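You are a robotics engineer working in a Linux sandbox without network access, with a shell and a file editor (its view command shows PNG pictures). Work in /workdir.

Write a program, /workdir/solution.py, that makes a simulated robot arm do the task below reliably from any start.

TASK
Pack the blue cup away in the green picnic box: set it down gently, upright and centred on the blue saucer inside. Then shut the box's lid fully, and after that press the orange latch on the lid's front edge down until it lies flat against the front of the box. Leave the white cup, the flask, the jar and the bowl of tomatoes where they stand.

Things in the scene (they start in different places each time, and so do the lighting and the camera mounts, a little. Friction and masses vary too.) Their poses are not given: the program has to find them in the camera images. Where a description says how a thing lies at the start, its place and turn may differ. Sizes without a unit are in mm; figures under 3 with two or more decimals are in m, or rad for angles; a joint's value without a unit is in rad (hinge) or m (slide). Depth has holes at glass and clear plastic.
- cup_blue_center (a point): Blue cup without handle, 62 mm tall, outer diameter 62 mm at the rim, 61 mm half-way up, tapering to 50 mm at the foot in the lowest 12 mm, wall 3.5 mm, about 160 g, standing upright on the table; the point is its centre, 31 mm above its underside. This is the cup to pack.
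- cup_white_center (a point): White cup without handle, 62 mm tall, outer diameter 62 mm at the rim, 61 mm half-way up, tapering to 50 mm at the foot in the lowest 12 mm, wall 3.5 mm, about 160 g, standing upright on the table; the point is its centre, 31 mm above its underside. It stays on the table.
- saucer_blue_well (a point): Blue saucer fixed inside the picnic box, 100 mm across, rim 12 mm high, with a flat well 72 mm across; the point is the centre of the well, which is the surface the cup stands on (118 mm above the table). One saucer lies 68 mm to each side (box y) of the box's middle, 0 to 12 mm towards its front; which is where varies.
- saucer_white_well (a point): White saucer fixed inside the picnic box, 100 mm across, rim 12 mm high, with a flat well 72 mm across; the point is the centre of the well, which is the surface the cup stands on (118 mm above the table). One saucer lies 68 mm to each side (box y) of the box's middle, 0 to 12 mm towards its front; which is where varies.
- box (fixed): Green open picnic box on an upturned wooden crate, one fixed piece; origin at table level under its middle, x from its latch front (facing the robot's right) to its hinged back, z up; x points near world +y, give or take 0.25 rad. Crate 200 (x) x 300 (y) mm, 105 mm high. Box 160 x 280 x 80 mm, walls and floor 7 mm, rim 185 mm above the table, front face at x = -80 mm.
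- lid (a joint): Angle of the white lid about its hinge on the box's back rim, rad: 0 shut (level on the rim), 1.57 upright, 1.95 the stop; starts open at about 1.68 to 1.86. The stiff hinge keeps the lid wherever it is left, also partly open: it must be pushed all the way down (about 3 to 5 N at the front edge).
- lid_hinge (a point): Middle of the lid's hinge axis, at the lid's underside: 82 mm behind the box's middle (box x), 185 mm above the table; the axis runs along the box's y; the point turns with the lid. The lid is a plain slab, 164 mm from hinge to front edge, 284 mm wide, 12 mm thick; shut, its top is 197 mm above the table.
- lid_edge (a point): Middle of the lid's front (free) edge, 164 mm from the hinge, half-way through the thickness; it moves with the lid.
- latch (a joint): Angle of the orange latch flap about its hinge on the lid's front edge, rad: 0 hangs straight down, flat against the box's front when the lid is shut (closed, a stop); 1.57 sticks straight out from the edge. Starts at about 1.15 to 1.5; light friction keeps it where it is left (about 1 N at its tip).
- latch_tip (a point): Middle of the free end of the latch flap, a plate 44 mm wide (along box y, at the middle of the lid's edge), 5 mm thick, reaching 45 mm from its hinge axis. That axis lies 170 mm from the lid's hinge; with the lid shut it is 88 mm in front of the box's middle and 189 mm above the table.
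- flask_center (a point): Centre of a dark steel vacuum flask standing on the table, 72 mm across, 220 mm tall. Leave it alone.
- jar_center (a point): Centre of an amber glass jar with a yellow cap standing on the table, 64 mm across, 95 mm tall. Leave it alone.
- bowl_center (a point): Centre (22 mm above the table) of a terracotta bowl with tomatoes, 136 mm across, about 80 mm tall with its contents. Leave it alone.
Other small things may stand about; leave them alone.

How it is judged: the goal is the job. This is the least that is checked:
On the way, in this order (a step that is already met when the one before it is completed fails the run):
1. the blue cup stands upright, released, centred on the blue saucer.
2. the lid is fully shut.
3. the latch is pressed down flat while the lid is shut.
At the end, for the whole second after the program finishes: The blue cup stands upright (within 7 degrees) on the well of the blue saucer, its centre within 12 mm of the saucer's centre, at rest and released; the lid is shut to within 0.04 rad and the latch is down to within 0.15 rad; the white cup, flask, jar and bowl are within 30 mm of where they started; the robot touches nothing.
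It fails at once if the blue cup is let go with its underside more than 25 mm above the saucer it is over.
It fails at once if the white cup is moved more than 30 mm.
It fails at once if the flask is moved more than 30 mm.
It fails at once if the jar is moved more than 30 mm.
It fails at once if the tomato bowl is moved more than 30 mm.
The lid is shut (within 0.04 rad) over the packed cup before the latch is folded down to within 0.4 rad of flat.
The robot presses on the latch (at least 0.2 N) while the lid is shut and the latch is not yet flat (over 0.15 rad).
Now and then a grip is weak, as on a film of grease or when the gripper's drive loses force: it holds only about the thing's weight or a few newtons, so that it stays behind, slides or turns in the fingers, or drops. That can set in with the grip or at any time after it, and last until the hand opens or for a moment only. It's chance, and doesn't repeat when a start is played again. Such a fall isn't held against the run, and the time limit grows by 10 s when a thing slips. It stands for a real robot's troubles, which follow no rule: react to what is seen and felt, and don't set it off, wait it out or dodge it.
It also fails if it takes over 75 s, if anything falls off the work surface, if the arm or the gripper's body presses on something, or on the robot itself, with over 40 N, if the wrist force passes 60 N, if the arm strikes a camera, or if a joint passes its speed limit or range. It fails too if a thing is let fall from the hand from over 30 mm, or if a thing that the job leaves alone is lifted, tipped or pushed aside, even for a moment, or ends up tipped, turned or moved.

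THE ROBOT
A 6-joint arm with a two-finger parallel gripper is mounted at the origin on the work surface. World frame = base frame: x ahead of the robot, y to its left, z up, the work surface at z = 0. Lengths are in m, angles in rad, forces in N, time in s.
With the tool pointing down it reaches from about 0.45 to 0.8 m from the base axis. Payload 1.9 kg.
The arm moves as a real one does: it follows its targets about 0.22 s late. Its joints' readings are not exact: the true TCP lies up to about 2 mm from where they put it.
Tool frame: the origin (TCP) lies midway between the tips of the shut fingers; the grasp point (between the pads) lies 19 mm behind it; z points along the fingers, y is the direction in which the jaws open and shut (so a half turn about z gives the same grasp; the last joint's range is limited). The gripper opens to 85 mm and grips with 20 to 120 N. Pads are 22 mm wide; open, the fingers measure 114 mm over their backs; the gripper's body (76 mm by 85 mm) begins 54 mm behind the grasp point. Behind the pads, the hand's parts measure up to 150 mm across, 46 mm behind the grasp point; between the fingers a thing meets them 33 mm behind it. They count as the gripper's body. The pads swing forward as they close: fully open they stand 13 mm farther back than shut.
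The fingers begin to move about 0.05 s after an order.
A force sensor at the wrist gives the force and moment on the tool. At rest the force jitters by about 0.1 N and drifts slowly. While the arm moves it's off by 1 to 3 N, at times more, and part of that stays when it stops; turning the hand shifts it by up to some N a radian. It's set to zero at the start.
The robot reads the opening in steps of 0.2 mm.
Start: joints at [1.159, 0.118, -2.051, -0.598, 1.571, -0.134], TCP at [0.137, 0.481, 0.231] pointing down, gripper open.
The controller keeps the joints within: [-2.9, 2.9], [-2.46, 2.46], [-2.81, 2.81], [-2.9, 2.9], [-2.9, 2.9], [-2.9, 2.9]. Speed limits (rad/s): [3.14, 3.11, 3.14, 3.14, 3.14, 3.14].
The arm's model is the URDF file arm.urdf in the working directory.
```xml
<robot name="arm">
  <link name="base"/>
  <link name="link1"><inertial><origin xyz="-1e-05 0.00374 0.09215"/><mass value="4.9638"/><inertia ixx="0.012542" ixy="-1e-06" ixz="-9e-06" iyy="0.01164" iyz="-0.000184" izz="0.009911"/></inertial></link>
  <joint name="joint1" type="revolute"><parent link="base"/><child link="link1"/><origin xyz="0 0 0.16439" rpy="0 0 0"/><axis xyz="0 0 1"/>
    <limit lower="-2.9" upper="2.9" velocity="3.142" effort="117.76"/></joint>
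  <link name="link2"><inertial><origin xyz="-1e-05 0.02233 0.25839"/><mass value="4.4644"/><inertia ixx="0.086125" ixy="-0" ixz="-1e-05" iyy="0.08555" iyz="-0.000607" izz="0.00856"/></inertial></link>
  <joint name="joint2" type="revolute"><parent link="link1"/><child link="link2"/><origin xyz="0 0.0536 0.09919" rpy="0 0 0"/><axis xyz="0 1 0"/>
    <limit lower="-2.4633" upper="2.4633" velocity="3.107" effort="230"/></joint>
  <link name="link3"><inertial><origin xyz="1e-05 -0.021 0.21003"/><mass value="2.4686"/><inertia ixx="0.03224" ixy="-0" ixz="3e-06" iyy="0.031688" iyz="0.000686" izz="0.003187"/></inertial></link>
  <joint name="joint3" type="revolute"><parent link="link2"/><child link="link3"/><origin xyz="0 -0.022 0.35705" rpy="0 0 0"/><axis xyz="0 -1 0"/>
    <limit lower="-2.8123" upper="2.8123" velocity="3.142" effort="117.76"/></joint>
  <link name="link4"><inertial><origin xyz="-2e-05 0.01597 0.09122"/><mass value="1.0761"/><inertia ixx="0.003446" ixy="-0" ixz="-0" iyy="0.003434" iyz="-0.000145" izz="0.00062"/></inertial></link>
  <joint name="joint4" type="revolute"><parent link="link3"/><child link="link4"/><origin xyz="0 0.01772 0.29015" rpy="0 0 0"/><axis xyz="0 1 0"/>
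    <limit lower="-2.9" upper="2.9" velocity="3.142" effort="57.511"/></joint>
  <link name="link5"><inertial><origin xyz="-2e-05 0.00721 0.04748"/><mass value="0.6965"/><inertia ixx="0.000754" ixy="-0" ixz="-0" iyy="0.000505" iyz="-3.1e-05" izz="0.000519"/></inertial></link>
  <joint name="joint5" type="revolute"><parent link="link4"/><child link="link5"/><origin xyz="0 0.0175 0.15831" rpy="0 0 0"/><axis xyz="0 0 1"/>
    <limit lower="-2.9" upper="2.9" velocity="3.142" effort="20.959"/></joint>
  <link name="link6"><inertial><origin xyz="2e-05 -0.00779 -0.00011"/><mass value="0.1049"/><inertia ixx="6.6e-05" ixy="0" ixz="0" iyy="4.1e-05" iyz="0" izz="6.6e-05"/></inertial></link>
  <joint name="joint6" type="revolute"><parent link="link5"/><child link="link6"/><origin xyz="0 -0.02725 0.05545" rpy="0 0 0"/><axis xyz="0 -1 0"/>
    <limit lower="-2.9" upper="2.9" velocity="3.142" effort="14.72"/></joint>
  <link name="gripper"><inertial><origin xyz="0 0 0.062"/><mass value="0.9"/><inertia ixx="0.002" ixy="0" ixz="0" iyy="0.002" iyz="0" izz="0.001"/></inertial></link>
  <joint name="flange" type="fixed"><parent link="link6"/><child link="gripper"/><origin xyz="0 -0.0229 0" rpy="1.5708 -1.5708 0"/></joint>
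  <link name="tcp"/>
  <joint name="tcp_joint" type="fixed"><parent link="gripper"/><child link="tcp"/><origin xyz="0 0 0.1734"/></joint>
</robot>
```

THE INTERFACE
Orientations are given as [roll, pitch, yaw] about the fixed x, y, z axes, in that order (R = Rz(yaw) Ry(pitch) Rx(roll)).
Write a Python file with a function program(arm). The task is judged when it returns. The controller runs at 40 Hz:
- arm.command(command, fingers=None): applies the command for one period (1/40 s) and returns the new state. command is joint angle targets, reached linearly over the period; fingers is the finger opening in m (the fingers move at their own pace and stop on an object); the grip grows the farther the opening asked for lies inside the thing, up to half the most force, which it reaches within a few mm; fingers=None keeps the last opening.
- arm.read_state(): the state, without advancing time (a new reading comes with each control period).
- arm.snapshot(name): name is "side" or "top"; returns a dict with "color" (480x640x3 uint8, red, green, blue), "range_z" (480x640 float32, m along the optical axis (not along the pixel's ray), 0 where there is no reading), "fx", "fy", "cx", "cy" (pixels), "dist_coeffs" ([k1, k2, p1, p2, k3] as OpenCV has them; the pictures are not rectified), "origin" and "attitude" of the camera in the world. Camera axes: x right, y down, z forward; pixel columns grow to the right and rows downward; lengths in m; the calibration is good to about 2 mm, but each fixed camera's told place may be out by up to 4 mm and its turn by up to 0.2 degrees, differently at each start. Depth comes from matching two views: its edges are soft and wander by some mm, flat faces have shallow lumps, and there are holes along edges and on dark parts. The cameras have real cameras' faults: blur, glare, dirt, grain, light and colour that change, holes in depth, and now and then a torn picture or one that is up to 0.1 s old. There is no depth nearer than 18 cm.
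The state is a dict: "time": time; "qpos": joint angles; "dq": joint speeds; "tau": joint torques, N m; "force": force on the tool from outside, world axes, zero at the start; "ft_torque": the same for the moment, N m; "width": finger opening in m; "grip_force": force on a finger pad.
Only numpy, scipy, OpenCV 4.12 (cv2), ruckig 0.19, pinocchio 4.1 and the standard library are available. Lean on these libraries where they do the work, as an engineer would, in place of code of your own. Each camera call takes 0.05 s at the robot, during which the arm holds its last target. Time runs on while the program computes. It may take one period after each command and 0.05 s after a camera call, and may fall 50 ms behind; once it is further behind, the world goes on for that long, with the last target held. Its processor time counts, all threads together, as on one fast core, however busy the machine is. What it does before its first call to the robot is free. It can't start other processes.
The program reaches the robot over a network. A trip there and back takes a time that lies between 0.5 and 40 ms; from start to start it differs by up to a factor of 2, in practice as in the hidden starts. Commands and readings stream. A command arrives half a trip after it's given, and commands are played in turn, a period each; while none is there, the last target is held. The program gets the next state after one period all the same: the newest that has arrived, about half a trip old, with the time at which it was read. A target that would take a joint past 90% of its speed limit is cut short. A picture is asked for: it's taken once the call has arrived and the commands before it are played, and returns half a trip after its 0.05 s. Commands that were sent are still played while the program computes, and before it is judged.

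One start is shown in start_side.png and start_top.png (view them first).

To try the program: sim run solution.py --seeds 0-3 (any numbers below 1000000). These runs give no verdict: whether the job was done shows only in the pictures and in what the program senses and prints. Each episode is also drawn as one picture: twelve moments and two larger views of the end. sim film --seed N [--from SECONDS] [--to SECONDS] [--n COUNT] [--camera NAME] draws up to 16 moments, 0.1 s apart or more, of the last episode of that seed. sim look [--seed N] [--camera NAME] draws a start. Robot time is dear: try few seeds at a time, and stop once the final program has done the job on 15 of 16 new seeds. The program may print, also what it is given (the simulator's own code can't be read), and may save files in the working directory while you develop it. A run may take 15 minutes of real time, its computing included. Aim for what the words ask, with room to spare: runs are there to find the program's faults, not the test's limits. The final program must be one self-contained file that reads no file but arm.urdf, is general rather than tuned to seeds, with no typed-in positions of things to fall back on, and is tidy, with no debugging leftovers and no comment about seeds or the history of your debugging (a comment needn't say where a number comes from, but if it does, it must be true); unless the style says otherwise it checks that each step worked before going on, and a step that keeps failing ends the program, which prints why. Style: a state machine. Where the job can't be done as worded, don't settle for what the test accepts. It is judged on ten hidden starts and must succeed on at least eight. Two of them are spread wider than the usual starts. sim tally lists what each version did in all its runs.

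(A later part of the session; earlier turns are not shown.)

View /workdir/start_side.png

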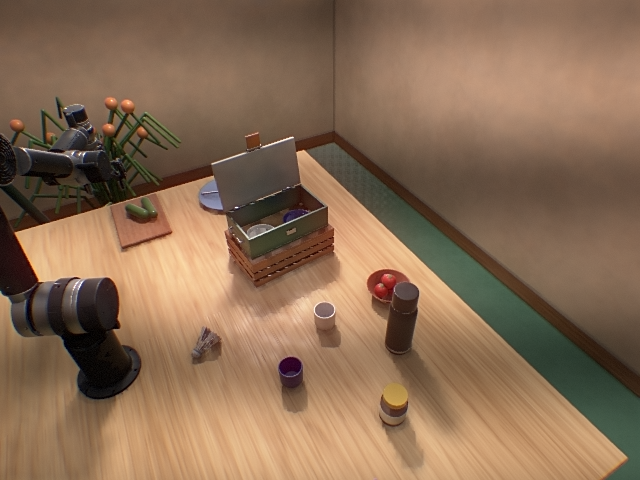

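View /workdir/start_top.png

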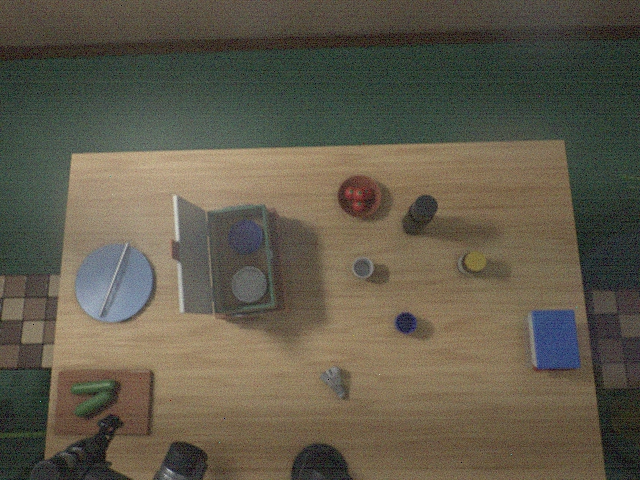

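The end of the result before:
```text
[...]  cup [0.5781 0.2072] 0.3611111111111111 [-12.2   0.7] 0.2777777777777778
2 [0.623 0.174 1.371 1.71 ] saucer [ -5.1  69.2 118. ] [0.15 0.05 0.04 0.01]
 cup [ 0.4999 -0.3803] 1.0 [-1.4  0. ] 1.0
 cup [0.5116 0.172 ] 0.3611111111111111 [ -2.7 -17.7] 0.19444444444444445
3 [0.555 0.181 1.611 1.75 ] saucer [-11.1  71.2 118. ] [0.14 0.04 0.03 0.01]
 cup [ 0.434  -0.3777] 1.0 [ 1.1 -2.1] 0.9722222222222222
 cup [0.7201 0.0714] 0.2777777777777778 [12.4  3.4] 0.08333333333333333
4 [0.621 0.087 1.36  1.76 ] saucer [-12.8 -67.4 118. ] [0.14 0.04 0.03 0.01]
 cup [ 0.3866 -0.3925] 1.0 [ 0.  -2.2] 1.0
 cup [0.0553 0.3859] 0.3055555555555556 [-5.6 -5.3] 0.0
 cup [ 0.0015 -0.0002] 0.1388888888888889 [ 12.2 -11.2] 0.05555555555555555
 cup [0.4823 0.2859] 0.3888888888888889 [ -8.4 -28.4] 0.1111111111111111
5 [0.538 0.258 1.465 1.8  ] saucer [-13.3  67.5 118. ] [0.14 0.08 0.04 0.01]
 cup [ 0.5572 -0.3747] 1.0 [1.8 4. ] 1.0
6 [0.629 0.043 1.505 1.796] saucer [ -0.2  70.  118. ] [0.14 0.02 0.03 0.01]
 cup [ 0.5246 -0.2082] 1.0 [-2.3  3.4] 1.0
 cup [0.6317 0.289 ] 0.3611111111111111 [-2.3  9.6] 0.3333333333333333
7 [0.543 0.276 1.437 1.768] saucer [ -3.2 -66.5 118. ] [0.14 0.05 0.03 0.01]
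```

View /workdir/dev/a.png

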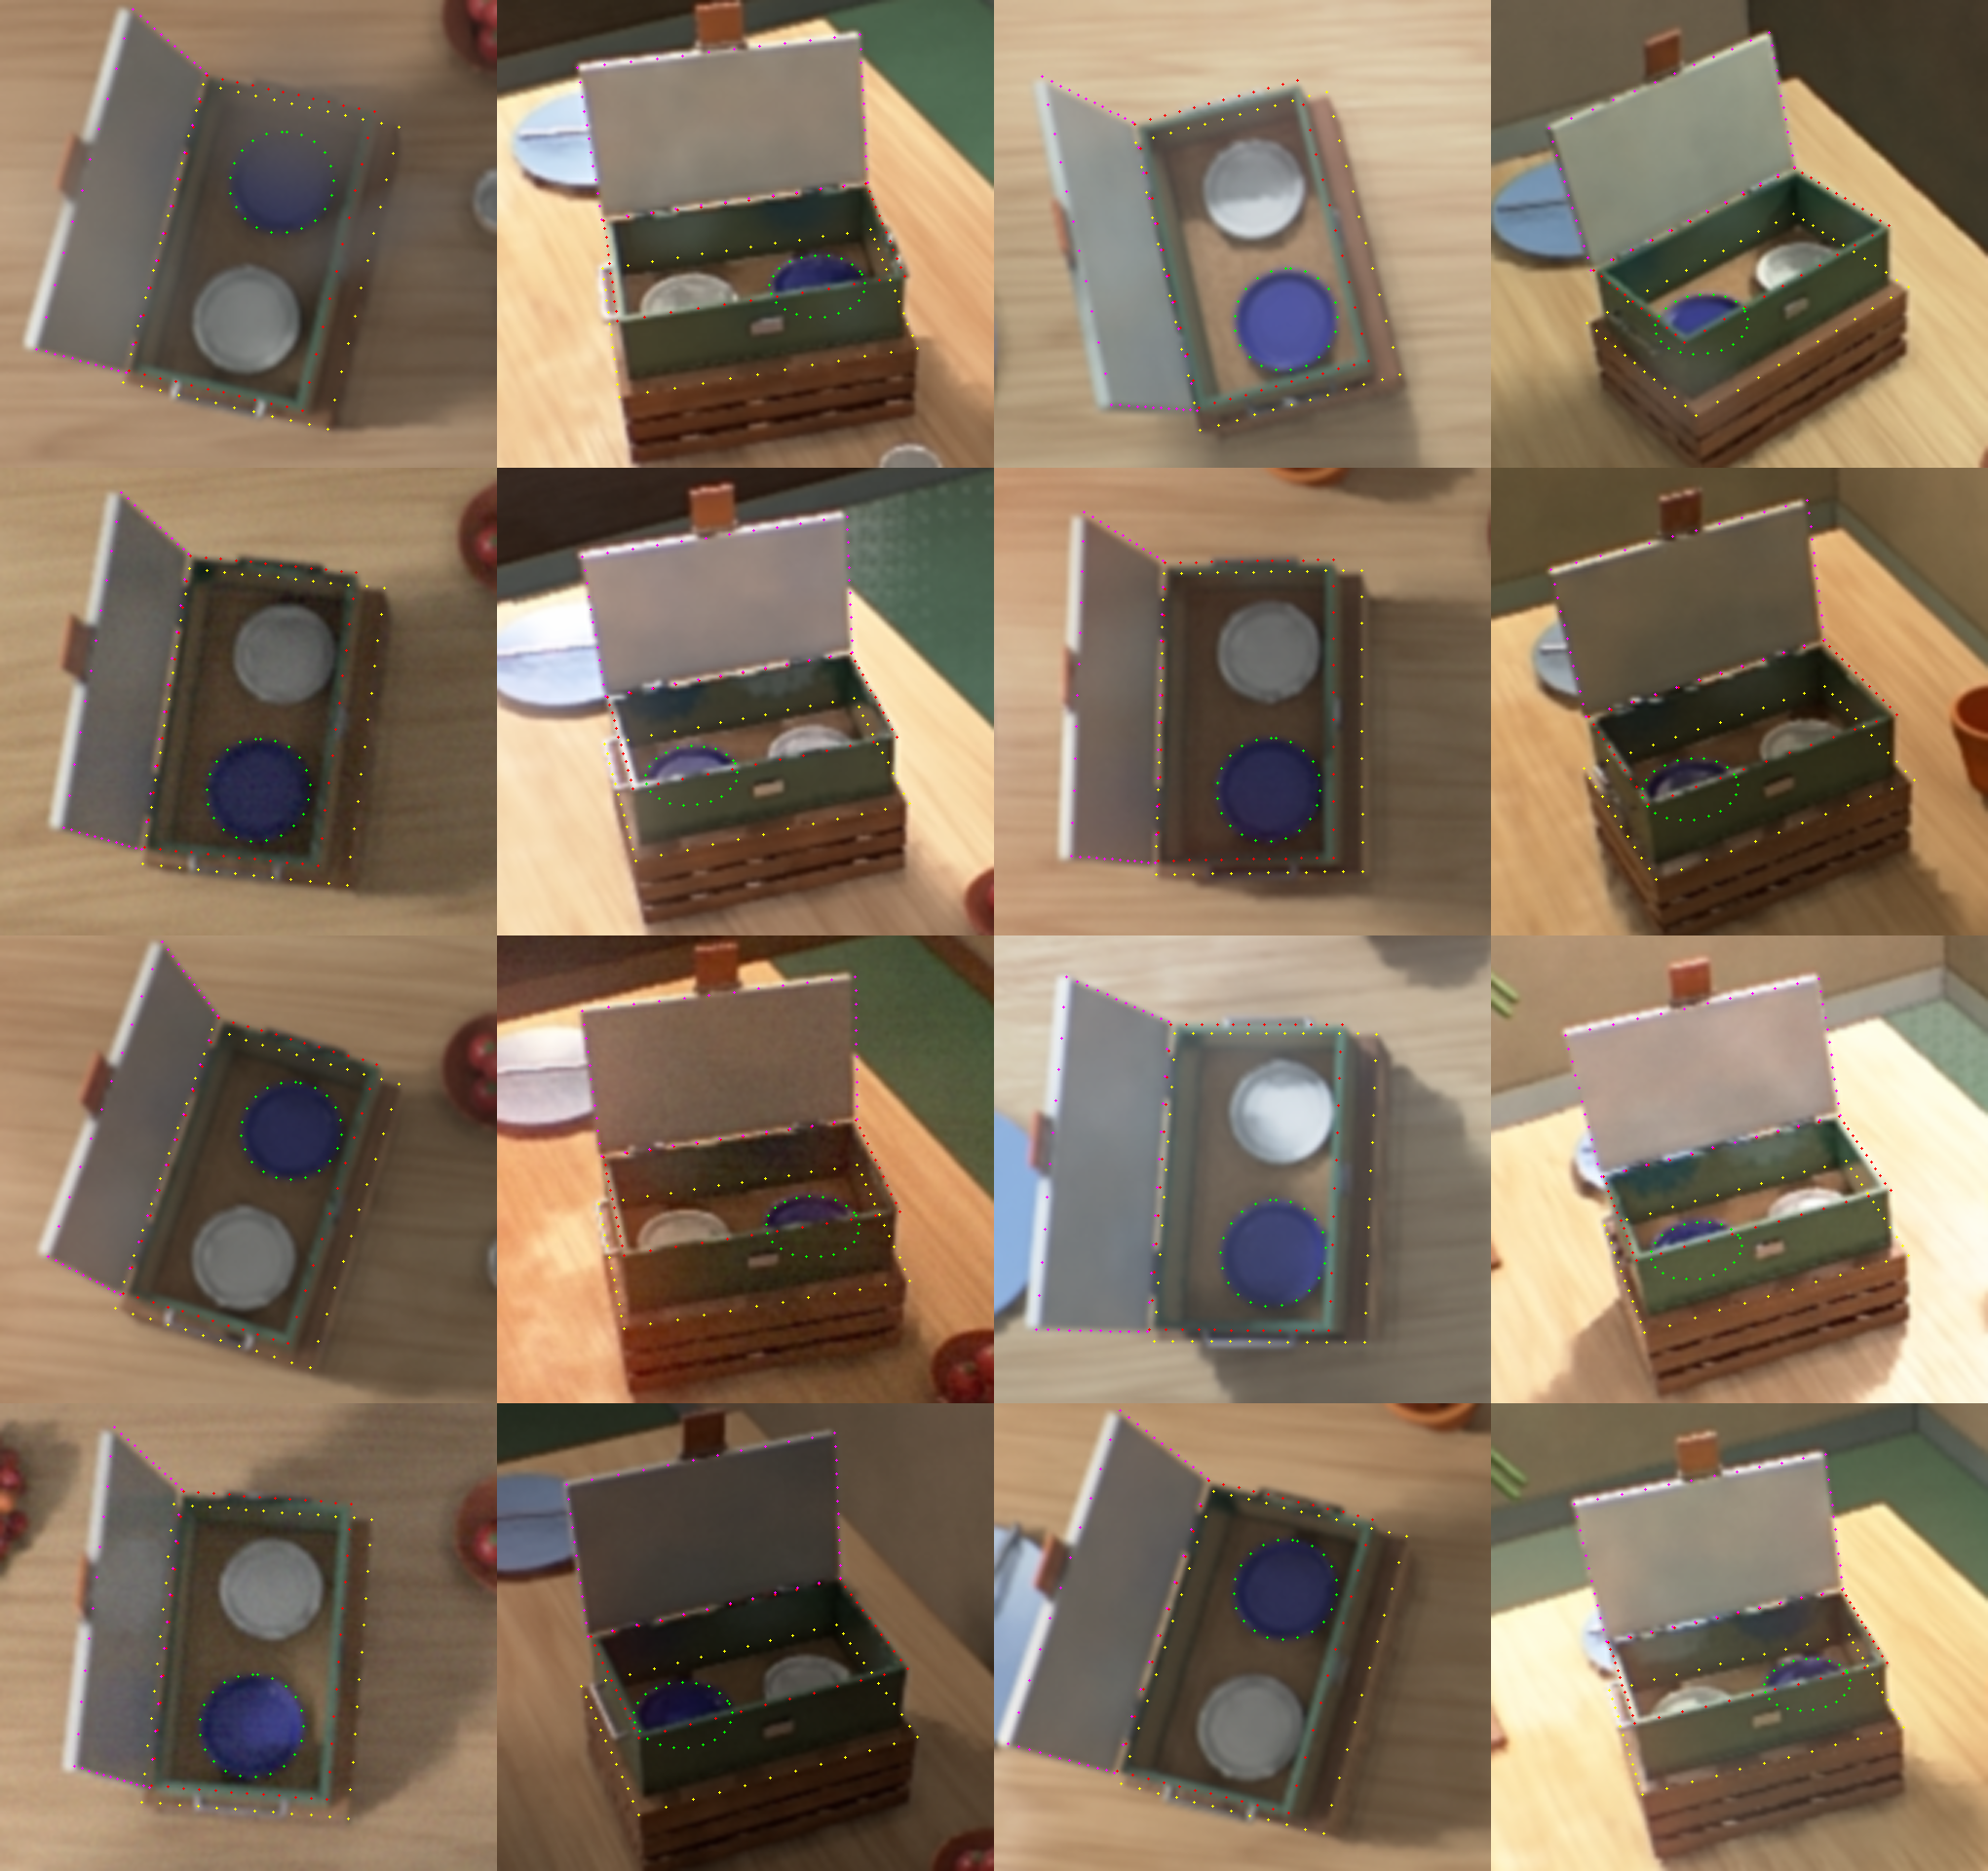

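```bash
cd /workdir; cat > dev/p2.py <<'E'


def find_cup(top):
    fits = [fit_outline([top], lambda p: cup_shape(np.append(p, .031)), top.on_level(px, .031)[:2]) for px in blue_spots(top)]
    xy, share = max(fits, key=lambda f: f[1])
    if share < .7:
        raise StepFailed("no cup")
    return np.append(xy, .031)


# ---------------------------------------------------------------- arm

FAST, MEDIUM, SLOW, CREEP = 0.40, 0.12, 0.03, 0.008   # m/s
TURN_SPEED, JOINT_SPEED = 1.3, 1.5                    # rad/s
LAG = 0.3
BUMP_FORCE = 20.0
OPEN = 0.085


def tool(yaw, tilt=0.0):
    """Tool pointing down with its x at this yaw, then leant so that the wrist moves along that x."""
    return about_z(yaw) * about_y(tilt) * Rotation.from_rotvec([np.pi, 0.0, 0.0])


class Robot:
    """Tool motion and force-guarded contact."""

    def __init__(self, arm):
        self.model = pin.buildModelFromUrdf("arm.urdf")
        self.data = self.model.createData()
        self.frame = self.model.getFrameId("tcp")
        self.arm = arm
        self.state = arm.read_state()
        self.target = np.array(self.state["qpos"], float)
        self.forces = [np.zeros(3)]

    def pose(self, joints=None):
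        pin.framesForwardKinematics(self.model, self.data, self.target if joints is None else joints)
        placement = self.data.oMf[self.frame]
        return placement.translation.copy(), Rotation.from_matrix(placement.rotation)

    @property
    def position(self):
        return self.pose(np.asarray(self.state["qpos"]))[0]

    def force(self, periods=3):
        return np.mean(self.forces[-periods:], axis=0)

    def _solve(self, position, matrix, joints):
        goal = pin.SE3(matrix, position)
        for _ in range(20):
            pin.framesForwardKinematics(self.model, self.data, joints)
            error = pin.log6(self.data.oMf[self.frame].actInv(goal)).vector
            if np.linalg.norm(error) < 1e-5 and np.all(np.abs(joints) < self.model.upperPositionLimit - 0.03):
                return joints
            jacobian = pin.computeFrameJacobian(self.model, self.data, joints, self.frame)
            joints = joints + np.linalg.solve(jacobian.T @ jacobian + 1e-6 * np.eye(6), jacobian.T @ error)
        raise StepFailed(f"the arm cannot reach {np.round(position, 3)}")

    def plan(self, waypoints, blend=0.45):
        """Joint targets, one a period, through (position, rotation, speed) waypoints.

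        The tool moves in cylinder coordinates, so long moves swing round the base.
        """
        def polar(point):
            return np.array([np.hypot(point[0], point[1]), np.arctan2(point[1], point[0]), point[2]])

        path, times = [self.target], [0.0]
        start, start_turn = self.pose()
        for end, end_turn, speed in waypoints:
            angle = (start_turn.inv() * end_turn).magnitude()
            count = 1 + int(max(np.linalg.norm(end - start) / 0.01, angle / 0.05))
            shares = np.linspace(0, 1, count + 1)[1:]
            radius, bearing, height = (polar(start) + np.outer(shares, polar(end) - polar(start))).T
            positions = np.column_stack([radius * np.cos(bearing), radius * np.sin(bearing), height])
            matrices = Slerp([0, 1], Rotation.concatenate([start_turn, end_turn]))(shares).as_matrix()
            for position, matrix in zip(positions, matrices):
                path.append(self._solve(position, matrix, path[-1]))
                times.append(times[-1] + max(np.linalg.norm(position - start) / speed, angle / count / TURN_SPEED,
                                             np.abs(path[-1] - path[-2]).max() / JOINT_SPEED, 1e-6))
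                start = position
            start_turn = end_turn
        ticks = np.arange(-blend / 2, times[-1] + blend / 2 + PERIOD, PERIOD)
        targets = np.column_stack([np.interp(ticks, times, joint) for joint in np.transpose(path)])
        window = np.hanning(2 * int(blend / 2 / PERIOD) + 1)
        return ndimage.convolve1d(targets, window / window.sum(), axis=0, mode="nearest")

    def _step(self, target, fingers=None):
        self.target = target
        self.state = self.arm.command(target, fingers)
        self.forces = self.forces[-9:] + [np.array(self.state["force"])]

    def wait(self, seconds, fingers=None):
        for _ in range(round(seconds / PERIOD)):
            self._step(self.target, fingers)

    def move(self, *waypoints, settle=LAG):
        rest = self.force()
        for target in self.plan(waypoints):
            self._step(target)
        self.wait(settle)

    def push(self, direction, distance, speed, limit):
        """Go along direction until the force against it has grown by limit; tell whether it has."""
        start, turn = self.pose()
        rest = self.force(6)
        targets = self.plan([(start + distance * direction, turn, speed)], blend=0.2)
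        for target in np.concatenate([targets, np.tile(targets[-1], (round(LAG / PERIOD), 1))]):
            self._step(target)
            if (rest - self.force()) @ direction > limit:
                self.target = np.array(self.state["qpos"])
                self.wait(LAG)
                return True
        return False


def program(arm):
    r = Robot(arm)
    top, side = Camera(arm, "top"), Camera(arm, "side")
    mark = getattr(arm, "mark", print)
    top.look(); side.look()
    cup = find_cup(top)
    cs, share = fit_outline([side], lambda p: cup_shape(np.append(p, .031)), cup[:2])
    d = cs - cup[:2]
    top.origin[:2] += .4 * d; side.origin[:2] -= .6 * d; cup[:2] += .4 * d
    box = find_box(top, side); well = find_saucer(top, box)
    mark("seen", cup, box, well)
    p, R = r.pose()
    g = tool(box.yaw - 3 * np.pi / 4)
    at = lambda p, z: np.array([p[0], p[1], z])
    r.move((at(p, .44), R, FAST), (np.array([.5, 0, .44]), tool(0), FAST), (at(cup, .28), g, FAST), (at(cup, .11), g, FAST), (at(cup, .02), g, MEDIUM))
    mark("close"); r.wait(.8, .04)
    mark("lift", r.state["width"], r.state["grip_force"])
    r.move((at(cup, .05), g, MEDIUM), (at(cup, .26), g, FAST), (at(well, .26), g, FAST), (at(well, .16), g, MEDIUM))
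    mark("place")
    t = r.push(-UP, .028, .012, 2.5)
    mark("placed", t, r.position)
    r.wait(.6, .075)
    b = box.yaw
    r.move((at(well, .19), g, MEDIUM), (at(well, .3), g, FAST), (box.to_world([0, .08, .42]), tool(b), FAST), (box.to_world([.18, .08, .42]), tool(b, .9), FAST))
    mark("look"); r.wait(.1, 0.); top.look(); side.look()

    def lid_point(a, gap):
        tilt = a / 2
        return box.to_world(LID_HINGE + about_y(a).apply([-.13, .08, LID_THICKNESS + gap + .011 * np.sin(a - tilt)])), tool(b, tilt)
    r.move((*lid_point(box.lid, .035), FAST), (*lid_point(box.lid, .005), MEDIUM), *[(*lid_point(a, 0), .08) for a in np.linspace(box.lid, .08, 20)])
    mark("lidpush")
    t = r.push(-UP, .02, CREEP, 10)
    mark("lid", t, r.position)
    p, R = r.pose()
    r.move((at(p, .28), R, FAST)); top.look(); side.look()
    tilt = .6
    R = tool(b, -tilt)

    def latch_point(a, gap):
        return box.to_world(LATCH_HINGE + about_y(a).apply([-(.0025 + gap + .011 * abs(np.cos(a + tilt))), 0, -.030])), R
    mark("latch")
    r.move((box.to_world([-.12, 0, .26]), R, FAST), (*latch_point(1.57, .015), MEDIUM), *[(*latch_point(a, 0), .04) for a in np.linspace(1.57, .3, 12)])
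    mark("latchpush")
    t = r.push(about_z(b).apply([1, 0, 0]), .02, CREEP, 7)
    mark("latched", t, box.to_local(r.position), box.to_local(latch_point(0, 0)[0]))
    p, R = r.pose()
    r.move((p + about_z(b).apply([-.035, 0, 0]), R, MEDIUM), (box.to_world([-.13, 0, .28]), R, FAST), (box.to_world([.05, .08, .33]), tool(b), FAST))
    top.look(); side.look()
E
cat dev/p1.py dev/p2.py > solution.py
cat > dev/log.py <<'E'
import pickle, os, sys, importlib.util, numpy as np
spec=importlib.util.spec_from_file_location('solution','solution.py');S=importlib.util.module_from_spec(spec);sys.modules['solution']=S;spec.loader.exec_module(S)
class W:
    def __init__(s,a):s.a=a;s.log=[];s.shots=[];s.marks=[];s.t=0
    def read_state(s):return s.a.read_state()
    def command(s,q,f=None):
        st=s.a.command(q,f);s.t=st['time'];s.log.append((np.array(q),f,st));return st
    def snapshot(s,n):
        x=s.a.snapshot(n);s.shots.append((s.t,n,x));return x
    def mark(s,*a):print(round(s.t,2),*a);s.marks.append((s.t,a[0]))
def program(arm,wrap=W):
    w=wrap(arm)
    try:S.program(w)
    finally:
        k=f"{abs(w.shots[0][2]['origin'][0]*1e5):.0f}"
        print('log',k,'end',round(w.t,1));pickle.dump((w.log,w.shots,w.marks),open(f'data/r{k}.pkl','wb'))
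E
time sim run dev/log.py --seeds 0-1 --film; ls pics data
```

```text
seed 0: stopped at 12.39 s: the program stopped with an error, or used up its computing time (12.39 s, 0.24 s of it while the program computed)
  peaks (forces smoothed over 0.04 s; joint_speed as a share of its limit): {'wrist_N': 9.98, 'joint_speed': 0.43}
  printed:
    Traceback (most recent call last):
      File "/workdir/dev/log.py", line 13, in program
        try:S.program(w)
            ~~~~~~~~~^^^
      File "/workdir/solution.py", line 390, in program
        r.move((at(well, .19), g, MEDIUM), (at(well, .3), g, FAST), (box.to_world([0, .08, .42]), tool(b), FAST), (box.to_world([.18, .08, .42]), tool(b, .9), FAST))
        ~~~~~~^^^^^^^^^^^^^^^^^^^^^^^^^^^^^^^^^^^^^^^^^^^^^^^^^^^^^^^^^^^^^^^^^^^^^^^^^^^^^^^^^^^^^^^^^^^^^^^^^^^^^^^^^^^^^^^^^^^^^^^^^^^^^^^^^^^^^^^^^^^^^^^^^^^^^^^
      File "/workdir/solution.py", line 349, in move
        for target in self.plan(waypoints):
                      ~~~~~~~~~^^^^^^^^^^^
      File "/workdir/solution.py", line 328, in plan
        path.append(self._solve(position, matrix, path[-1]))
                    ~~~~~~~~~~~^^^^^^^^^^^^^^^^^^^^^^^^^^^^
      File "/workdir/solution.py", line 308, in _solve
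        raise StepFailed(f"the arm cannot reach {np.round(position, 3)}")
    solution.StepFailed: the arm cannot reach [0.522 0.255 0.42 ]
    0 seen [ 0.51555211 -0.17523208  0.031     ] Box(x=np.float64(0.5605775003258451), y=np.float64(0.10025769154139708), yaw=np.float64(1.3257391961892329), lid=np.float64(1.7954218633177967)) [0.62571017 0.0808644  0.118     ]
    5.47 close
    6.27 lift 0.060888 63.456010777354095
    9.37 place
    11.79 placed True [0.62674757 0.08090551 0.13908082]
    log 36265 end 12.4
seed 1: stopped at 13.17 s: the program stopped with an error, or used up its computing time (13.17 s, 0.25 s of it while the program computed)
  peaks (forces smoothed over 0.04 s; joint_speed as a share of its limit): {'wrist_N': 9.18, 'joint_speed': 0.42}
  printed:
    Traceback (most recent call last):
      File "/workdir/dev/log.py", line 13, in program
        try:S.program(w)
            ~~~~~~~~~^^^
      File "/workdir/solution.py", line 390, in program
        r.move((at(well, .19), g, MEDIUM), (at(well, .3), g, FAST), (box.to_world([0, .08, .42]), tool(b), FAST), (box.to_world([.18, .08, .42]), tool(b, .9), FAST))
        ~~~~~~^^^^^^^^^^^^^^^^^^^^^^^^^^^^^^^^^^^^^^^^^^^^^^^^^^^^^^^^^^^^^^^^^^^^^^^^^^^^^^^^^^^^^^^^^^^^^^^^^^^^^^^^^^^^^^^^^^^^^^^^^^^^^^^^^^^^^^^^^^^^^^^^^^^^^^^
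      File "/workdir/solution.py", line 349, in move
        for target in self.plan(waypoints):
                      ~~~~~~~~~^^^^^^^^^^^
      File "/workdir/solution.py", line 328, in plan
        path.append(self._solve(position, matrix, path[-1]))
                    ~~~~~~~~~~~^^^^^^^^^^^^^^^^^^^^^^^^^^^^
      File "/workdir/solution.py", line 308, in _solve
        raise StepFailed(f"the arm cannot reach {np.round(position, 3)}")
    solution.StepFailed: the arm cannot reach [0.498 0.358 0.42 ]
    0 seen [ 0.59188852 -0.330442    0.031     ] Box(x=np.float64(0.617413710036775), y=np.float64(0.201557556334114), yaw=np.float64(1.8018124390043604), lid=np.float64(1.76508881686394)) [0.54965255 0.17793708 0.118     ]
    5.65 close
    6.45 lift 0.060888 63.59728592247848
    10.15 place
    12.57 placed True [0.55063631 0.178124   0.13882242]
    log 34762 end 13.2
seed 0 drawn, picture: /workdir/pics/film_10_0.png
seed 1 drawn, picture: /workdir/pics/film_10_1.png
2 run
data:
d0.pkl
d1.pkl
d2.pkl
d3.pkl
d4.pkl
d5.pkl
d6.pkl
d7.pkl
r34762.pkl
r36265.pkl

pics:
film_10_0.png
film_10_1.png

real	0m11.808s
user	0m0.019s
sys	0m0.004s
```

View /workdir/pics/film_10_0.png

```bash
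cd /workdir; cat > dev/pl.py <<'E'
import pickle,sys,numpy as np;sys.path.insert(0,'.')
import solution as S
np.set_printoptions(suppress=True,linewidth=200)
log,shots,marks=pickle.load(open(f'data/r{sys.argv[1]}.pkl','rb'))
class A:
    def read_state(s):return log[0][2]
r=S.Robot(A());a,b,k=float(sys.argv[2]),float(sys.argv[3]),int(sys.argv[4])
for q,f,s in [l for l in log if a<=l[2]['time']<=b][::k]:
    print(f"{s['time']:.2f}",(r.pose(q)[0]*1e3).round(1),(r.pose(s['qpos'])[0]*1e3).round(1),s['force'].round(1),s['ft_torque'].round(2),round(s['width']*1e3,1),round(s['grip_force'],1))
E
python3 dev/pl.py 36265 4 11.2 6;python3 dev/pl.py 36265 11.2 13 1
```

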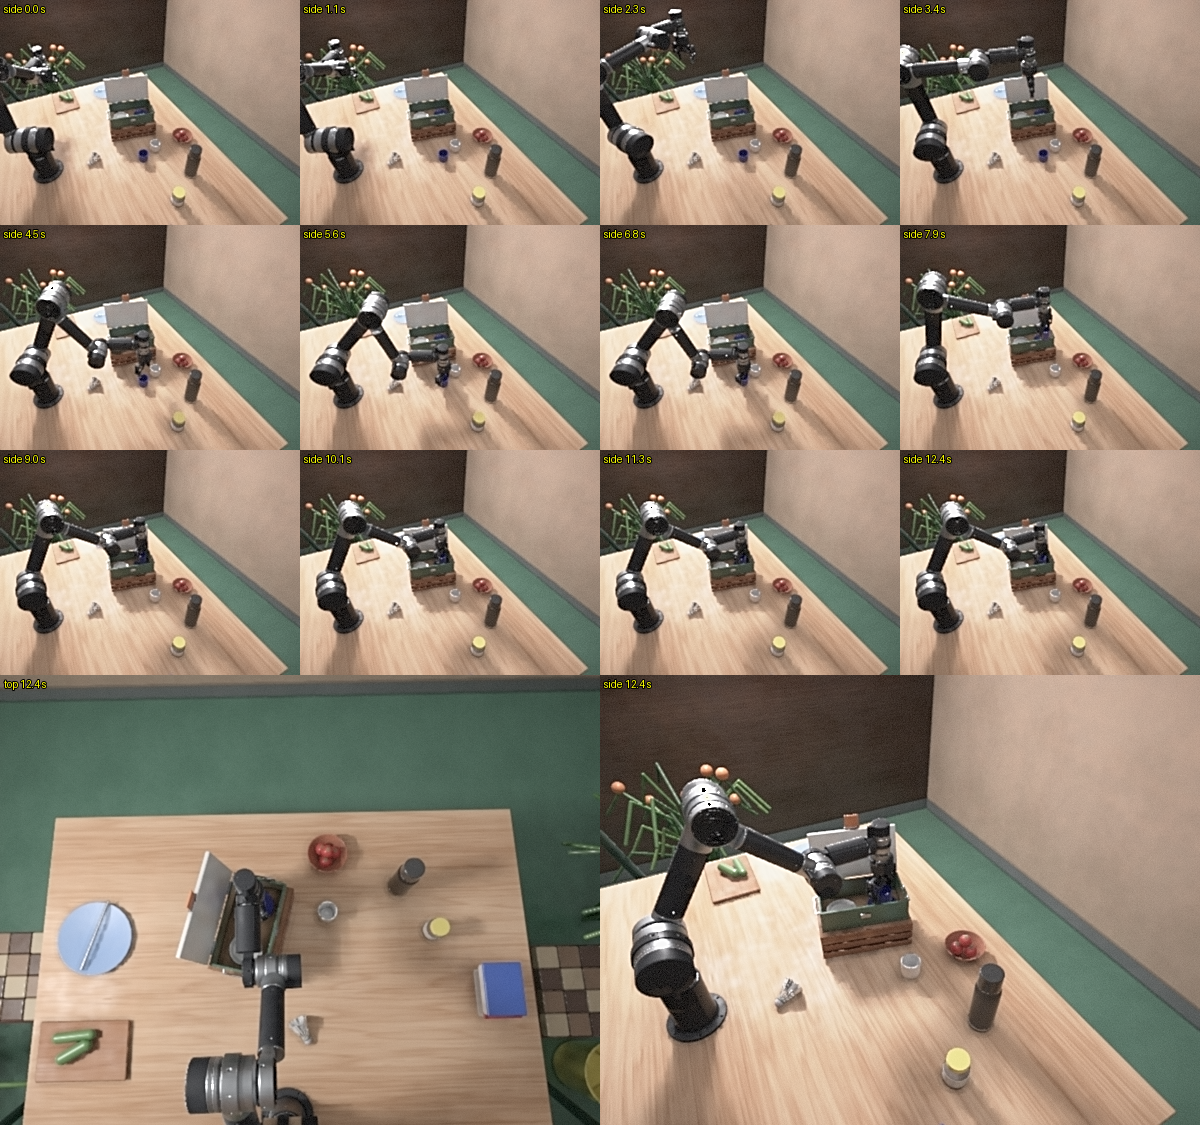

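```text
4.02 [ 517.1 -176.   172.9] [ 521.5 -167.5  260. ] [-0.2 -0.8  1.1] [-0.07  0.   -0.01] 85.3 0.0
4.17 [ 516.3 -175.6  121.4] [ 522.3 -174.4  204.4] [ 0.2 -2.7  0. ] [-0.06  0.01 -0.  ] 85.3 0.0
4.32 [ 515.7 -175.3   93.2] [ 521.3 -175.6  149.8] [ 0.4 -1.1 -0.7] [-0.04  0.   -0.01] 85.3 0.0
4.47 [ 515.7 -175.3   75. ] [ 519.5 -175.1  111.8] [ 0.1 -0.5 -1.3] [-0.04 -0.01 -0.01] 85.3 0.0
4.62 [ 515.7 -175.3   57. ] [ 519.3 -175.    88.9] [ 0.1 -1.4 -0.2] [-0.04 -0.   -0.  ] 85.3 0.0
4.77 [ 515.7 -175.3   39. ] [ 519.5 -175.1   70. ] [-0.3 -1.8  0.1] [-0.03 -0.   -0.01] 85.3 0.0
4.92 [ 515.6 -175.3   24.5] [ 519.6 -175.2   51.8] [ 0.6 -1.   0.2] [-0.03  0.   -0.01] 85.3 0.0
5.07 [ 515.6 -175.2   20.1] [ 519.2 -175.    35.5] [ 0.5 -1.4 -0.8] [-0.04 -0.02 -0.01] 85.3 0.0
5.22 [ 515.6 -175.2   20. ] [ 517.2 -174.9   25. ] [ 0.5 -1.5 -0.2] [-0.04 -0.   -0.01] 85.3 0.0
5.37 [ 515.6 -175.2   20. ] [ 516.4 -175.2   21.9] [ 0.4 -1.1 -0. ] [-0.04 -0.   -0.01] 85.3 0.0
5.52 [ 515.6 -175.2   20. ] [ 516.1 -175.4   21. ] [ 0.1 -1.3  0.1] [-0.04 -0.01 -0.02] 85.3 0.0
5.67 [ 515.6 -175.2   20. ] [ 515.8 -175.4   20.5] [-2.4 -2.4  3.1] [-0.31  0.53  0.01] 67.4 1.6
5.82 [ 515.6 -175.2   20. ] [ 516.3 -175.6   21. ] [-0.4 -0.6  5.5] [-0.01  0.34 -0.02] 60.9 63.5
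5.97 [ 515.6 -175.2   20. ] [ 516.3 -175.6   21. ] [-0.6 -0.9  5.5] [-0.02  0.3  -0.02] 60.9 63.5
6.12 [ 515.6 -175.2   20. ] [ 516.3 -175.6   21. ] [-0.6 -0.8  5.4] [-0.01  0.31 -0.02] 60.9 63.5
6.27 [ 515.6 -175.2   20. ] [ 516.3 -175.6   21. ] [-0.6 -0.9  5.4] [-0.01  0.31 -0.02] 60.9 63.5
6.42 [ 515.6 -175.2   20.5] [ 516.3 -175.6   21. ] [-0.6 -0.7  5.4] [-0.01  0.31 -0.02] 60.9 63.5
6.57 [ 515.6 -175.3   27.6] [ 516.3 -175.6   21. ] [-0.6 -0.9  5.3] [-0.01  0.31 -0.02] 60.9 63.5
6.72 [ 516.  -175.4   47.8] [ 514.8 -174.9   22.8] [ 0.3 -1.2 -2. ] [-0.04  0.   -0.02] 60.9 65.0
6.87 [ 516.9 -175.9   90.8] [ 514.8 -174.9   38.5] [ 0.5 -1.1 -1.2] [-0.04 -0.03 -0.01] 60.9 65.0
7.02 [ 517.1 -176.   149.5] [ 513.5 -174.3   69.6] [-0.2 -1.1 -2.2] [-0.05  0.01 -0.02] 60.9 65.0
7.17 [ 517.4 -175.4  208.8] [ 515.9 -175.4  120.8] [ 0.4  0.  -0.1] [-0.05 -0.01 -0.01] 60.9 65.0
7.32 [ 527.2 -160.5  251. ] [ 517.7 -176.3  178.4] [ 0.6 -0.6 -0.9] [-0.04 -0.01 -0.02] 60.9 65.0
7.47 [ 554.7 -117.6  260.1] [ 524.3 -169.2  227.9] [-1.1 -1.8  0.2] [-0.15  0.05 -0.02] 60.9 65.0
7.62 [582.3 -64.3 260.1] [ 543.8 -138.6  252.2] [-0.3 -2.  -1.1] [-0.11  0.03 -0.02] 60.9 65.0
7.77 [604.   -8.4 260.1] [569.4 -92.  259.5] [-0.2 -1.1 -0.9] [-0.06 -0.01 -0.01] 60.9 65.0
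7.92 [619.2  46.8 259.2] [593.  -38.7 260.3] [ 0.1  0.4 -0.3] [-0.05 -0.03 -0.01] 60.9 65.0
8.07 [625.2  77.4 250.5] [611.2  15.7 260.1] [ 0.1  0.5 -1. ] [ 0.01 -0.04 -0.02] 60.9 65.0
8.22 [625.9  80.9 233.5] [620.   55.7 253.5] [-0.2  0.6 -0.9] [ 0.07 -0.01 -0.01] 60.9 65.0
8.37 [625.9  80.9 215.5] [625.5  72.5 242.3] [ 0.4 -1.3 -0.7] [ 0.01 -0.05 -0.02] 60.9 65.0
8.52 [625.9  80.9 197.5] [626.3  77.1 224.8] [-0.2 -0.6 -1.3] [-0.04 -0.   -0.02] 60.9 65.0
8.67 [625.9  80.9 179.5] [626.5  78.  207. ] [ 0.2 -1.6 -1.7] [-0.04 -0.01 -0.01] 60.9 65.0
8.82 [625.8  80.9 164.8] [626.6  78.2 189.2] [ 0.1 -0.8 -1.9] [-0.04  0.01 -0.01] 60.9 65.0
8.97 [625.7  80.9 160.1] [626.2  78.2 173. ] [-0.1 -1.9 -1. ] [-0.04 -0.02 -0.02] 60.9 65.0
9.12 [625.7  80.9 160. ] [625.8  79.3 163.7] [ 0.  -1.4 -1.5] [-0.04  0.   -0.01] 60.9 65.0
9.27 [625.7  80.9 160. ] [626.   80.3 161.5] [ 0.5 -1.1 -1.1] [-0.04 -0.01 -0.  ] 60.9 65.0
9.42 [625.7  80.9 160. ] [625.9  80.8 160.8] [ 0.3 -1.1 -1.2] [-0.05 -0.02 -0.02] 60.9 65.0
9.57 [625.7  80.9 159.1] [625.8  80.9 160.3] [ 0.3 -1.2 -1.1] [-0.04 -0.   -0.02] 60.9 65.0
9.72 [625.7  80.9 157.3] [625.8  80.9 159.7] [ 0.1 -1.3 -1.3] [-0.05 -0.01 -0.02] 60.9 65.0
9.87 [625.7  80.9 155.5] [625.8  80.9 158. ] [ 0.2 -1.2 -1.3] [-0.04 -0.02 -0.01] 60.9 65.0
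10.02 [625.7  80.9 153.7] [625.7  80.9 156.2] [-0.1 -1.1 -1.2] [-0.06 -0.01  0.  ] 60.9 65.0
10.17 [625.7  80.9 151.9] [625.7  80.9 154.4] [ 0.1 -0.8 -1.1] [-0.03 -0.   -0.01] 60.9 65.0
10.32 [625.7  80.9 150.1] [625.7  80.9 152.6] [ 0.3 -1.4 -1.2] [-0.05 -0.02 -0.01] 60.9 65.0
10.47 [625.7  80.9 148.3] [625.7  80.9 150.9] [ 0.5 -0.8 -1.1] [-0.03 -0.01 -0.02] 60.9 65.0
10.62 [625.7  80.9 146.5] [625.7  80.9 149.1] [ 0.3 -1.2 -1.1] [-0.05 -0.01 -0.01] 60.9 65.0
10.77 [625.7  80.9 144.7] [625.8  80.9 147.3] [-0.  -1.1 -0.9] [-0.03  0.01 -0.01] 60.9 65.0
10.92 [625.7  80.9 142.9] [625.7  80.9 145.5] [ 0.4 -1.2 -1.2] [-0.04 -0.    0.  ] 60.9 65.0
11.07 [625.7  80.9 141.1] [625.7  80.9 143.7] [ 0.4 -1.  -1.4] [-0.04 -0.01 -0.02] 60.9 65.0
11.22 [625.7  80.9 139.3] [625.7  80.9 141.9] [-0.1 -0.9 -1.8] [-0.04  0.01 -0.01] 60.9 65.0
11.24 [625.7  80.9 139. ] [625.7  80.9 141.6] [ 0.2 -1.  -1.5] [-0.03  0.   -0.02] 60.9 65.0
11.27 [625.7  80.9 138.7] [625.7  80.9 141.3] [ 0.  -1.1 -1.2] [-0.04  0.01 -0.02] 60.9 65.0
11.29 [625.7  80.9 138.4] [625.7  80.9 141. ] [-0.1 -1.3 -1.4] [-0.03 -0.02 -0.01] 60.9 65.0
11.32 [625.7  80.9 138.1] [625.7  80.9 140.6] [-0.1 -1.3 -1.4] [-0.04  0.    0.01] 60.9 65.0
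11.34 [625.7  80.9 137.8] [625.7  80.9 140.4] [ 0.1 -1.  -1.5] [-0.04 -0.   -0.  ] 60.9 65.0
11.37 [625.7  80.9 137.5] [625.7  80.9 140.1] [-0.1 -1.2 -1.2] [-0.04  0.   -0.01] 60.9 65.0
11.39 [625.7  80.9 137.2] [625.7  80.9 139.8] [ 0.1 -1.2 -1.2] [-0.03 -0.   -0.02] 60.9 65.0
11.42 [625.7  80.9 136.9] [625.7  80.9 139.5] [ 0.1 -1.5 -1.5] [-0.04  0.01  0.  ] 60.9 65.0
11.44 [625.7  80.9 136.6] [625.7  80.9 139.2] [ 0.2 -1.3 -1.6] [-0.04  0.01 -0.03] 60.9 65.0
11.47 [625.7  80.9 136.3] [625.9  80.9 139.1] [-1.7 -1.   4.2] [-0.04  0.25 -0.02] 60.9 65.3
11.49 [625.7  80.9 136. ] [626.1  80.9 139.1] [-0.8 -1.1  2.7] [-0.1   0.22 -0.02] 60.9 65.3
11.52 [626.1  80.9 139.1] [626.3  80.9 139.1] [-1.3 -1.3  4.9] [-0.14  0.37 -0.01] 60.9 65.5
11.54 [626.1  80.9 139.1] [626.5  80.9 139.1] [-1.7 -1.4  6.8] [-0.16  0.51 -0.02] 60.9 65.7
11.57 [626.1  80.9 139.1] [626.6  80.9 139.1] [-1.9 -1.2  8. ] [-0.17  0.58 -0.02] 60.9 65.7
11.59 [626.1  80.9 139.1] [626.7  80.9 139.1] [-1.7 -1.2  7.7] [-0.17  0.55 -0.03] 60.9 65.7
11.62 [626.1  80.9 139.1] [626.8  80.9 139.1] [-1.8 -1.3  6.7] [-0.17  0.52 -0.02] 60.9 65.7
11.64 [626.1  80.9 139.1] [626.8  80.9 139.1] [-1.8 -1.4  7. ] [-0.18  0.53 -0.03] 60.9 65.7
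11.67 [626.1  80.9 139.1] [626.7  80.9 139.1] [-1.8 -1.4  6.9] [-0.19  0.52  0.  ] 60.9 65.7
11.69 [626.1  80.9 139.1] [626.7  80.9 139.1] [-1.8 -1.3  7. ] [-0.17  0.53 -0.02] 60.9 65.7
11.72 [626.1  80.9 139.1] [626.7  80.9 139.1] [-1.8 -1.3  6.8] [-0.17  0.52 -0.03] 60.9 65.7
11.74 [626.1  80.9 139.1] [626.8  80.9 139.1] [-1.7 -1.3  6.8] [-0.17  0.53 -0.03] 60.9 65.7
11.77 [626.1  80.9 139.1] [626.8  80.9 139.1] [-1.6 -1.4  6.8] [-0.16  0.52 -0.03] 60.9 65.7
11.79 [626.1  80.9 139.1] [626.7  80.9 139.1] [-1.5 -1.3  6.6] [-0.18  0.53 -0.01] 60.9 65.7
11.82 [626.1  80.9 139.1] [626.8  80.9 139.1] [-1.5 -1.4  6.7] [-0.17  0.54 -0.02] 60.9 65.7
11.84 [626.1  80.9 139.1] [626.8  80.9 139.1] [-1.7 -1.4  6.9] [-0.16  0.53 -0.02] 60.9 65.7
11.87 [626.1  80.9 139.1] [626.7  80.9 139. ] [-0.4 -1.2 -0.5] [-0.04  0.01 -0.01] 62.3 0.1
11.89 [626.1  80.9 139.1] [626.7  80.9 139. ] [ 0.5 -1.4  0.3] [-0.04 -0.01 -0.02] 65.5 0.0
11.92 [626.1  80.9 139.1] [626.6  80.9 138.9] [ 0.4 -1.  -0.1] [-0.03 -0.01 -0.02] 69.0 0.0
11.94 [626.1  80.9 139.1] [626.6  80.9 138.9] [ 0.4 -1.  -0. ] [-0.04 -0.   -0.01] 72.6 0.0
11.97 [626.1  80.9 139.1] [626.6  80.9 138.9] [ 0.3 -0.8  0.1] [-0.03 -0.   -0.  ] 74.5 0.0
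11.99 [626.1  80.9 139.1] [626.6  80.9 138.9] [ 0.4 -1.  -0.1] [-0.05  0.   -0.02] 74.9 0.0
12.02 [626.1  80.9 139.1] [626.6  80.9 139. ] [ 0.4 -1.  -0. ] [-0.03 -0.    0.  ] 75.0 0.0
12.04 [626.1  80.9 139.1] [626.6  80.9 138.9] [ 0.2 -1.1 -0.1] [-0.05 -0.   -0.01] 75.0 0.0
12.07 [626.1  80.9 139.1] [626.6  80.9 138.9] [ 0.5 -1.2  0.1] [-0.03 -0.   -0.01] 75.0 0.0
12.09 [626.1  80.9 139.1] [626.6  80.9 138.9] [ 0.5 -1.  -0. ] [-0.04 -0.01 -0.  ] 75.0 0.0
12.12 [626.1  80.9 139.1] [626.6  80.9 138.9] [ 0.5 -1.   0. ] [-0.02 -0.   -0.  ] 75.0 0.0
12.14 [626.1  80.9 139.1] [626.6  80.9 138.9] [ 0.4 -1.1 -0. ] [-0.04 -0.02 -0.02] 75.0 0.0
12.17 [626.1  80.9 139.1] [626.5  80.9 138.8] [ 0.3 -1.1 -0.2] [-0.04  0.   -0.02] 75.0 0.0
12.19 [626.1  80.9 139.1] [626.4  80.9 138.7] [ 0.3 -1.1 -0.1] [-0.04 -0.   -0.  ] 75.0 0.0
12.22 [626.1  80.9 139.1] [626.3  80.9 138.6] [ 0.1 -1.  -0.1] [-0.03 -0.   -0.02] 75.0 0.0
12.24 [626.1  80.9 139.1] [626.3  80.9 138.6] [ 0.3 -1.  -0.2] [-0.04 -0.   -0.02] 75.0 0.0
12.27 [626.1  80.9 139.1] [626.2  80.9 138.5] [ 0.1 -1.2 -0.1] [-0.03 -0.01 -0.03] 75.0 0.0
12.29 [626.1  80.9 139.1] [626.2  80.9 138.5] [ 0.1 -1.  -0. ] [-0.03 -0.01 -0.01] 75.0 0.0
12.32 [626.1  80.9 139.1] [626.1  80.9 138.5] [ 0.3 -1.  -0.2] [-0.03  0.01 -0.01] 75.0 0.0
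12.34 [626.1  80.9 139.1] [626.1  80.9 138.5] [ 0.3 -1.  -0. ] [-0.03 -0.   -0.01] 75.0 0.0
12.37 [626.1  80.9 139.1] [626.1  80.9 138.4] [ 0.3 -1.  -0. ] [-0.04 -0.01 -0.01] 75.0 0.0
12.39 [626.1  80.9 139.1] [626.1  80.9 138.4] [ 0.3 -0.9  0. ] [-0.04 -0.01 -0.01] 75.0 0.0
```

```bash
cd /workdir; cat > dev/reach.py <<'E'
import sys,numpy as np,itertools;sys.path.insert(0,'.')
import solution as S
from solution import *
Q0=np.array([1.159, 0.118, -2.051, -0.598, 1.571, -0.134])
class A:
    def read_state(s):return {'qpos':Q0}
r=Robot(A())
def T(b,t,l):return about_z(b)*about_y(t)*Rotation.from_rotvec([np.pi-l,0,0])
def spheres(q):
    r.pose(q);M=r.data.oMi
    j3,j4,j5,j6=[M[i].translation for i in(3,4,5,6)]
    ax=M[4].rotation[:,1];z5=M[5].rotation[:,2];tz=r.data.oMf[r.frame].rotation[:,2]
    l4=j5-.158*z5;w=r.data.oMf[r.frame].translation-.196*tz
    return np.vstack([np.c_[np.linspace(j3-.03*ax,j4-.04*ax,8),[.04]*8],np.c_[np.linspace(l4-.1*ax,l4,4),[.048]*4],np.c_[np.linspace(l4,j5+.055*z5,8),[.035]*8],np.c_[np.linspace(w-.07*tz,w+.08*tz,5),[.042]*5]])
def lidclear(box,a,q):
    s=spheres(q);p=about_y(-a).apply(box.to_local(s[:,:3])-LID_HINGE)
    d=lambda lo,hi:np.linalg.norm(p-np.clip(p,lo,hi),axis=1)-s[:,3]
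    return min(d(*LID_SOLID).min(),d([-.215,-.022,-.015],[-.164,.022,.007]).min())
at=lambda p,z:np.array([p[0],p[1],z])
if __name__=='__main__':
 for lean,k in((0,.3),(.3,.3),(.45,.3),(.45,.4),(.6,.35)):
  bad=[];cl=[];q5=[];pl=[]
  for x,y,b,lid in itertools.product((.48,.59,.70),(-.02,.16,.34),(1.22,1.57,1.92),(1.68,1.86)):
    box=Box(x,y,b,lid);r.target=Q0
    try:
      w=box.to_world([0,-.068,.138]);g=tool(b-2.36)
      r.target=r.plan([(np.array([.5,0,.3]),tool(0),1),(w,g,1)])[-1];pl.append((round(lidclear(box,lid,r.target),3),x,y,b,lid))
      P=r.plan([(at(w,.25),g,.4),(box.to_world([0,.095,.385]),T(b,0,lean),.4),(box.to_world([.17,.095,.385]),T(b,k*lid,lean),.4)]);r.target=P[-1]
      c=min(lidclear(box,lid,q) for q in P[25::4])
      for a in np.linspace(lid,0,10):
        r.target=r.plan([(box.to_world(LID_HINGE+about_y(a).apply([-.135,.095,.02])),T(b,k*a,lean),1)])[-1];c=min(c,lidclear(box,a,r.target));q5.append(r.target)
      cl.append((round(c,3),x,y,b,lid))
      for p in([-.13,0,.26],[-.1,0,.155]):r.target=r.plan([(box.to_world(p),T(b,-.6,0),1)])[-1];q5.append(r.target)
    except StepFailed as e:bad.append((x,y,b,lid,str(e)[-20:]))
  print(lean,k,len(bad),bad[:4],sorted(cl)[:3],np.min(q5,0).round(2),np.max(q5,0).round(2))
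 print(sorted(pl)[:14])
E
python3 dev/reach.py
```

```text
0 0.3 24 [(0.48, 0.34, 1.22, 1.68, ' [0.435 0.484 0.385]'), (0.48, 0.34, 1.22, 1.86, ' [0.432 0.474 0.385]'), (0.48, 0.34, 1.57, 1.68, ' [0.387 0.5   0.385]'), (0.48, 0.34, 1.57, 1.86, ' [0.388 0.49  0.385]')] [(np.float64(0.043), 0.48, 0.16, 1.22, 1.68), (np.float64(0.045), 0.48, -0.02, 1.22, 1.68), (np.float64(0.045), 0.48, 0.16, 1.57, 1.68)] [-0.73 -0.43 -2.55 -1.29  1.01 -2.55] [ 0.96  1.02 -0.33  0.56  2.17 -0.51]
0.3 0.3 15 [(0.48, 0.34, 1.22, 1.68, ' [0.444 0.513 0.385]'), (0.48, 0.34, 1.22, 1.86, ' [0.441 0.503 0.385]'), (0.59, 0.34, 1.22, 1.68, ' [0.545 0.483 0.385]'), (0.59, 0.34, 1.22, 1.86, ' [0.542 0.474 0.385]')] [(np.float64(0.033), 0.48, 0.16, 1.22, 1.68), (np.float64(0.034), 0.48, 0.34, 1.57, 1.68), (np.float64(0.034), 0.59, 0.16, 1.22, 1.68)] [-0.73 -0.49 -2.77 -1.45  0.94 -2.55] [ 1.02  1.02 -0.33  0.56  2.17 -0.49]
0.45 0.3 23 [(0.48, -0.02, 1.22, 1.68, '0.377 -0.025  0.245]'), (0.48, -0.02, 1.22, 1.86, '0.376 -0.027  0.241]'), (0.48, -0.02, 1.57, 1.68, '0.385 -0.056  0.253]'), (0.48, -0.02, 1.57, 1.86, '0.385 -0.058  0.249]')] [(np.float64(0.027), 0.48, 0.16, 1.22, 1.68), (np.float64(0.028), 0.48, 0.34, 1.57, 1.68), (np.float64(0.029), 0.59, 0.16, 1.22, 1.68)] [-0.6  -0.34 -2.78 -1.8   0.87 -2.47] [ 1.05  1.02 -0.33  0.56  2.17 -0.49]
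0.45 0.4 25 [(0.48, -0.02, 1.22, 1.68, '0.377 -0.025  0.245]'), (0.48, -0.02, 1.22, 1.86, '0.376 -0.027  0.241]'), (0.48, -0.02, 1.57, 1.68, '0.385 -0.051  0.26 ]'), (0.48, -0.02, 1.57, 1.86, '0.385 -0.054  0.258]')] [(np.float64(0.027), 0.48, 0.16, 1.22, 1.68), (np.float64(0.028), 0.48, 0.34, 1.57, 1.68), (np.float64(0.029), 0.59, 0.16, 1.22, 1.68)] [-0.6  -0.3  -2.77 -1.85  0.72 -2.47] [ 1.09  1.02 -0.33  0.56  2.17 -0.43]
0.6 0.35 24 [(0.48, -0.02, 1.22, 1.68, '0.383 -0.008  0.274]'), (0.48, -0.02, 1.22, 1.86, '0.383 -0.008  0.272]'), (0.48, -0.02, 1.57, 1.68, ' [0.385 0.013 0.312]'), (0.48, -0.02, 1.57, 1.86, ' [0.385 0.01  0.311]')] [(np.float64(0.023), 0.48, 0.34, 1.57, 1.68), (np.float64(0.023), 0.59, 0.16, 1.22, 1.68), (np.float64(0.024), 0.59, 0.34, 1.57, 1.68)] [-0.6  -0.2  -2.78 -2.25  0.72 -2.47] [ 1.09  1.02 -0.33  0.56  2.17 -0.47]
[(np.float64(-0.034), 0.48, -0.02, 1.92, 1.68), (np.float64(-0.032), 0.59, -0.02, 1.92, 1.68), (np.float64(-0.031), 0.7, -0.02, 1.92, 1.68), (np.float64(-0.01), 0.48, -0.02, 1.92, 1.86), (np.float64(-0.007), 0.59, -0.02, 1.92, 1.86), (np.float64(-0.004), 0.7, -0.02, 1.92, 1.86), (np.float64(0.011), 0.7, 0.16, 1.92, 1.68), (np.float64(0.016), 0.59, 0.16, 1.92, 1.68), (np.float64(0.02), 0.48, -0.02, 1.57, 1.68), (np.float64(0.023), 0.48, 0.16, 1.92, 1.68), (np.float64(0.025), 0.59, -0.02, 1.57, 1.68), (np.float64(0.029), 0.7, -0.02, 1.57, 1.68), (np.float64(0.041), 0.7, 0.16, 1.92, 1.86), (np.float64(0.045), 0.59, 0.16, 1.92, 1.86)]
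```

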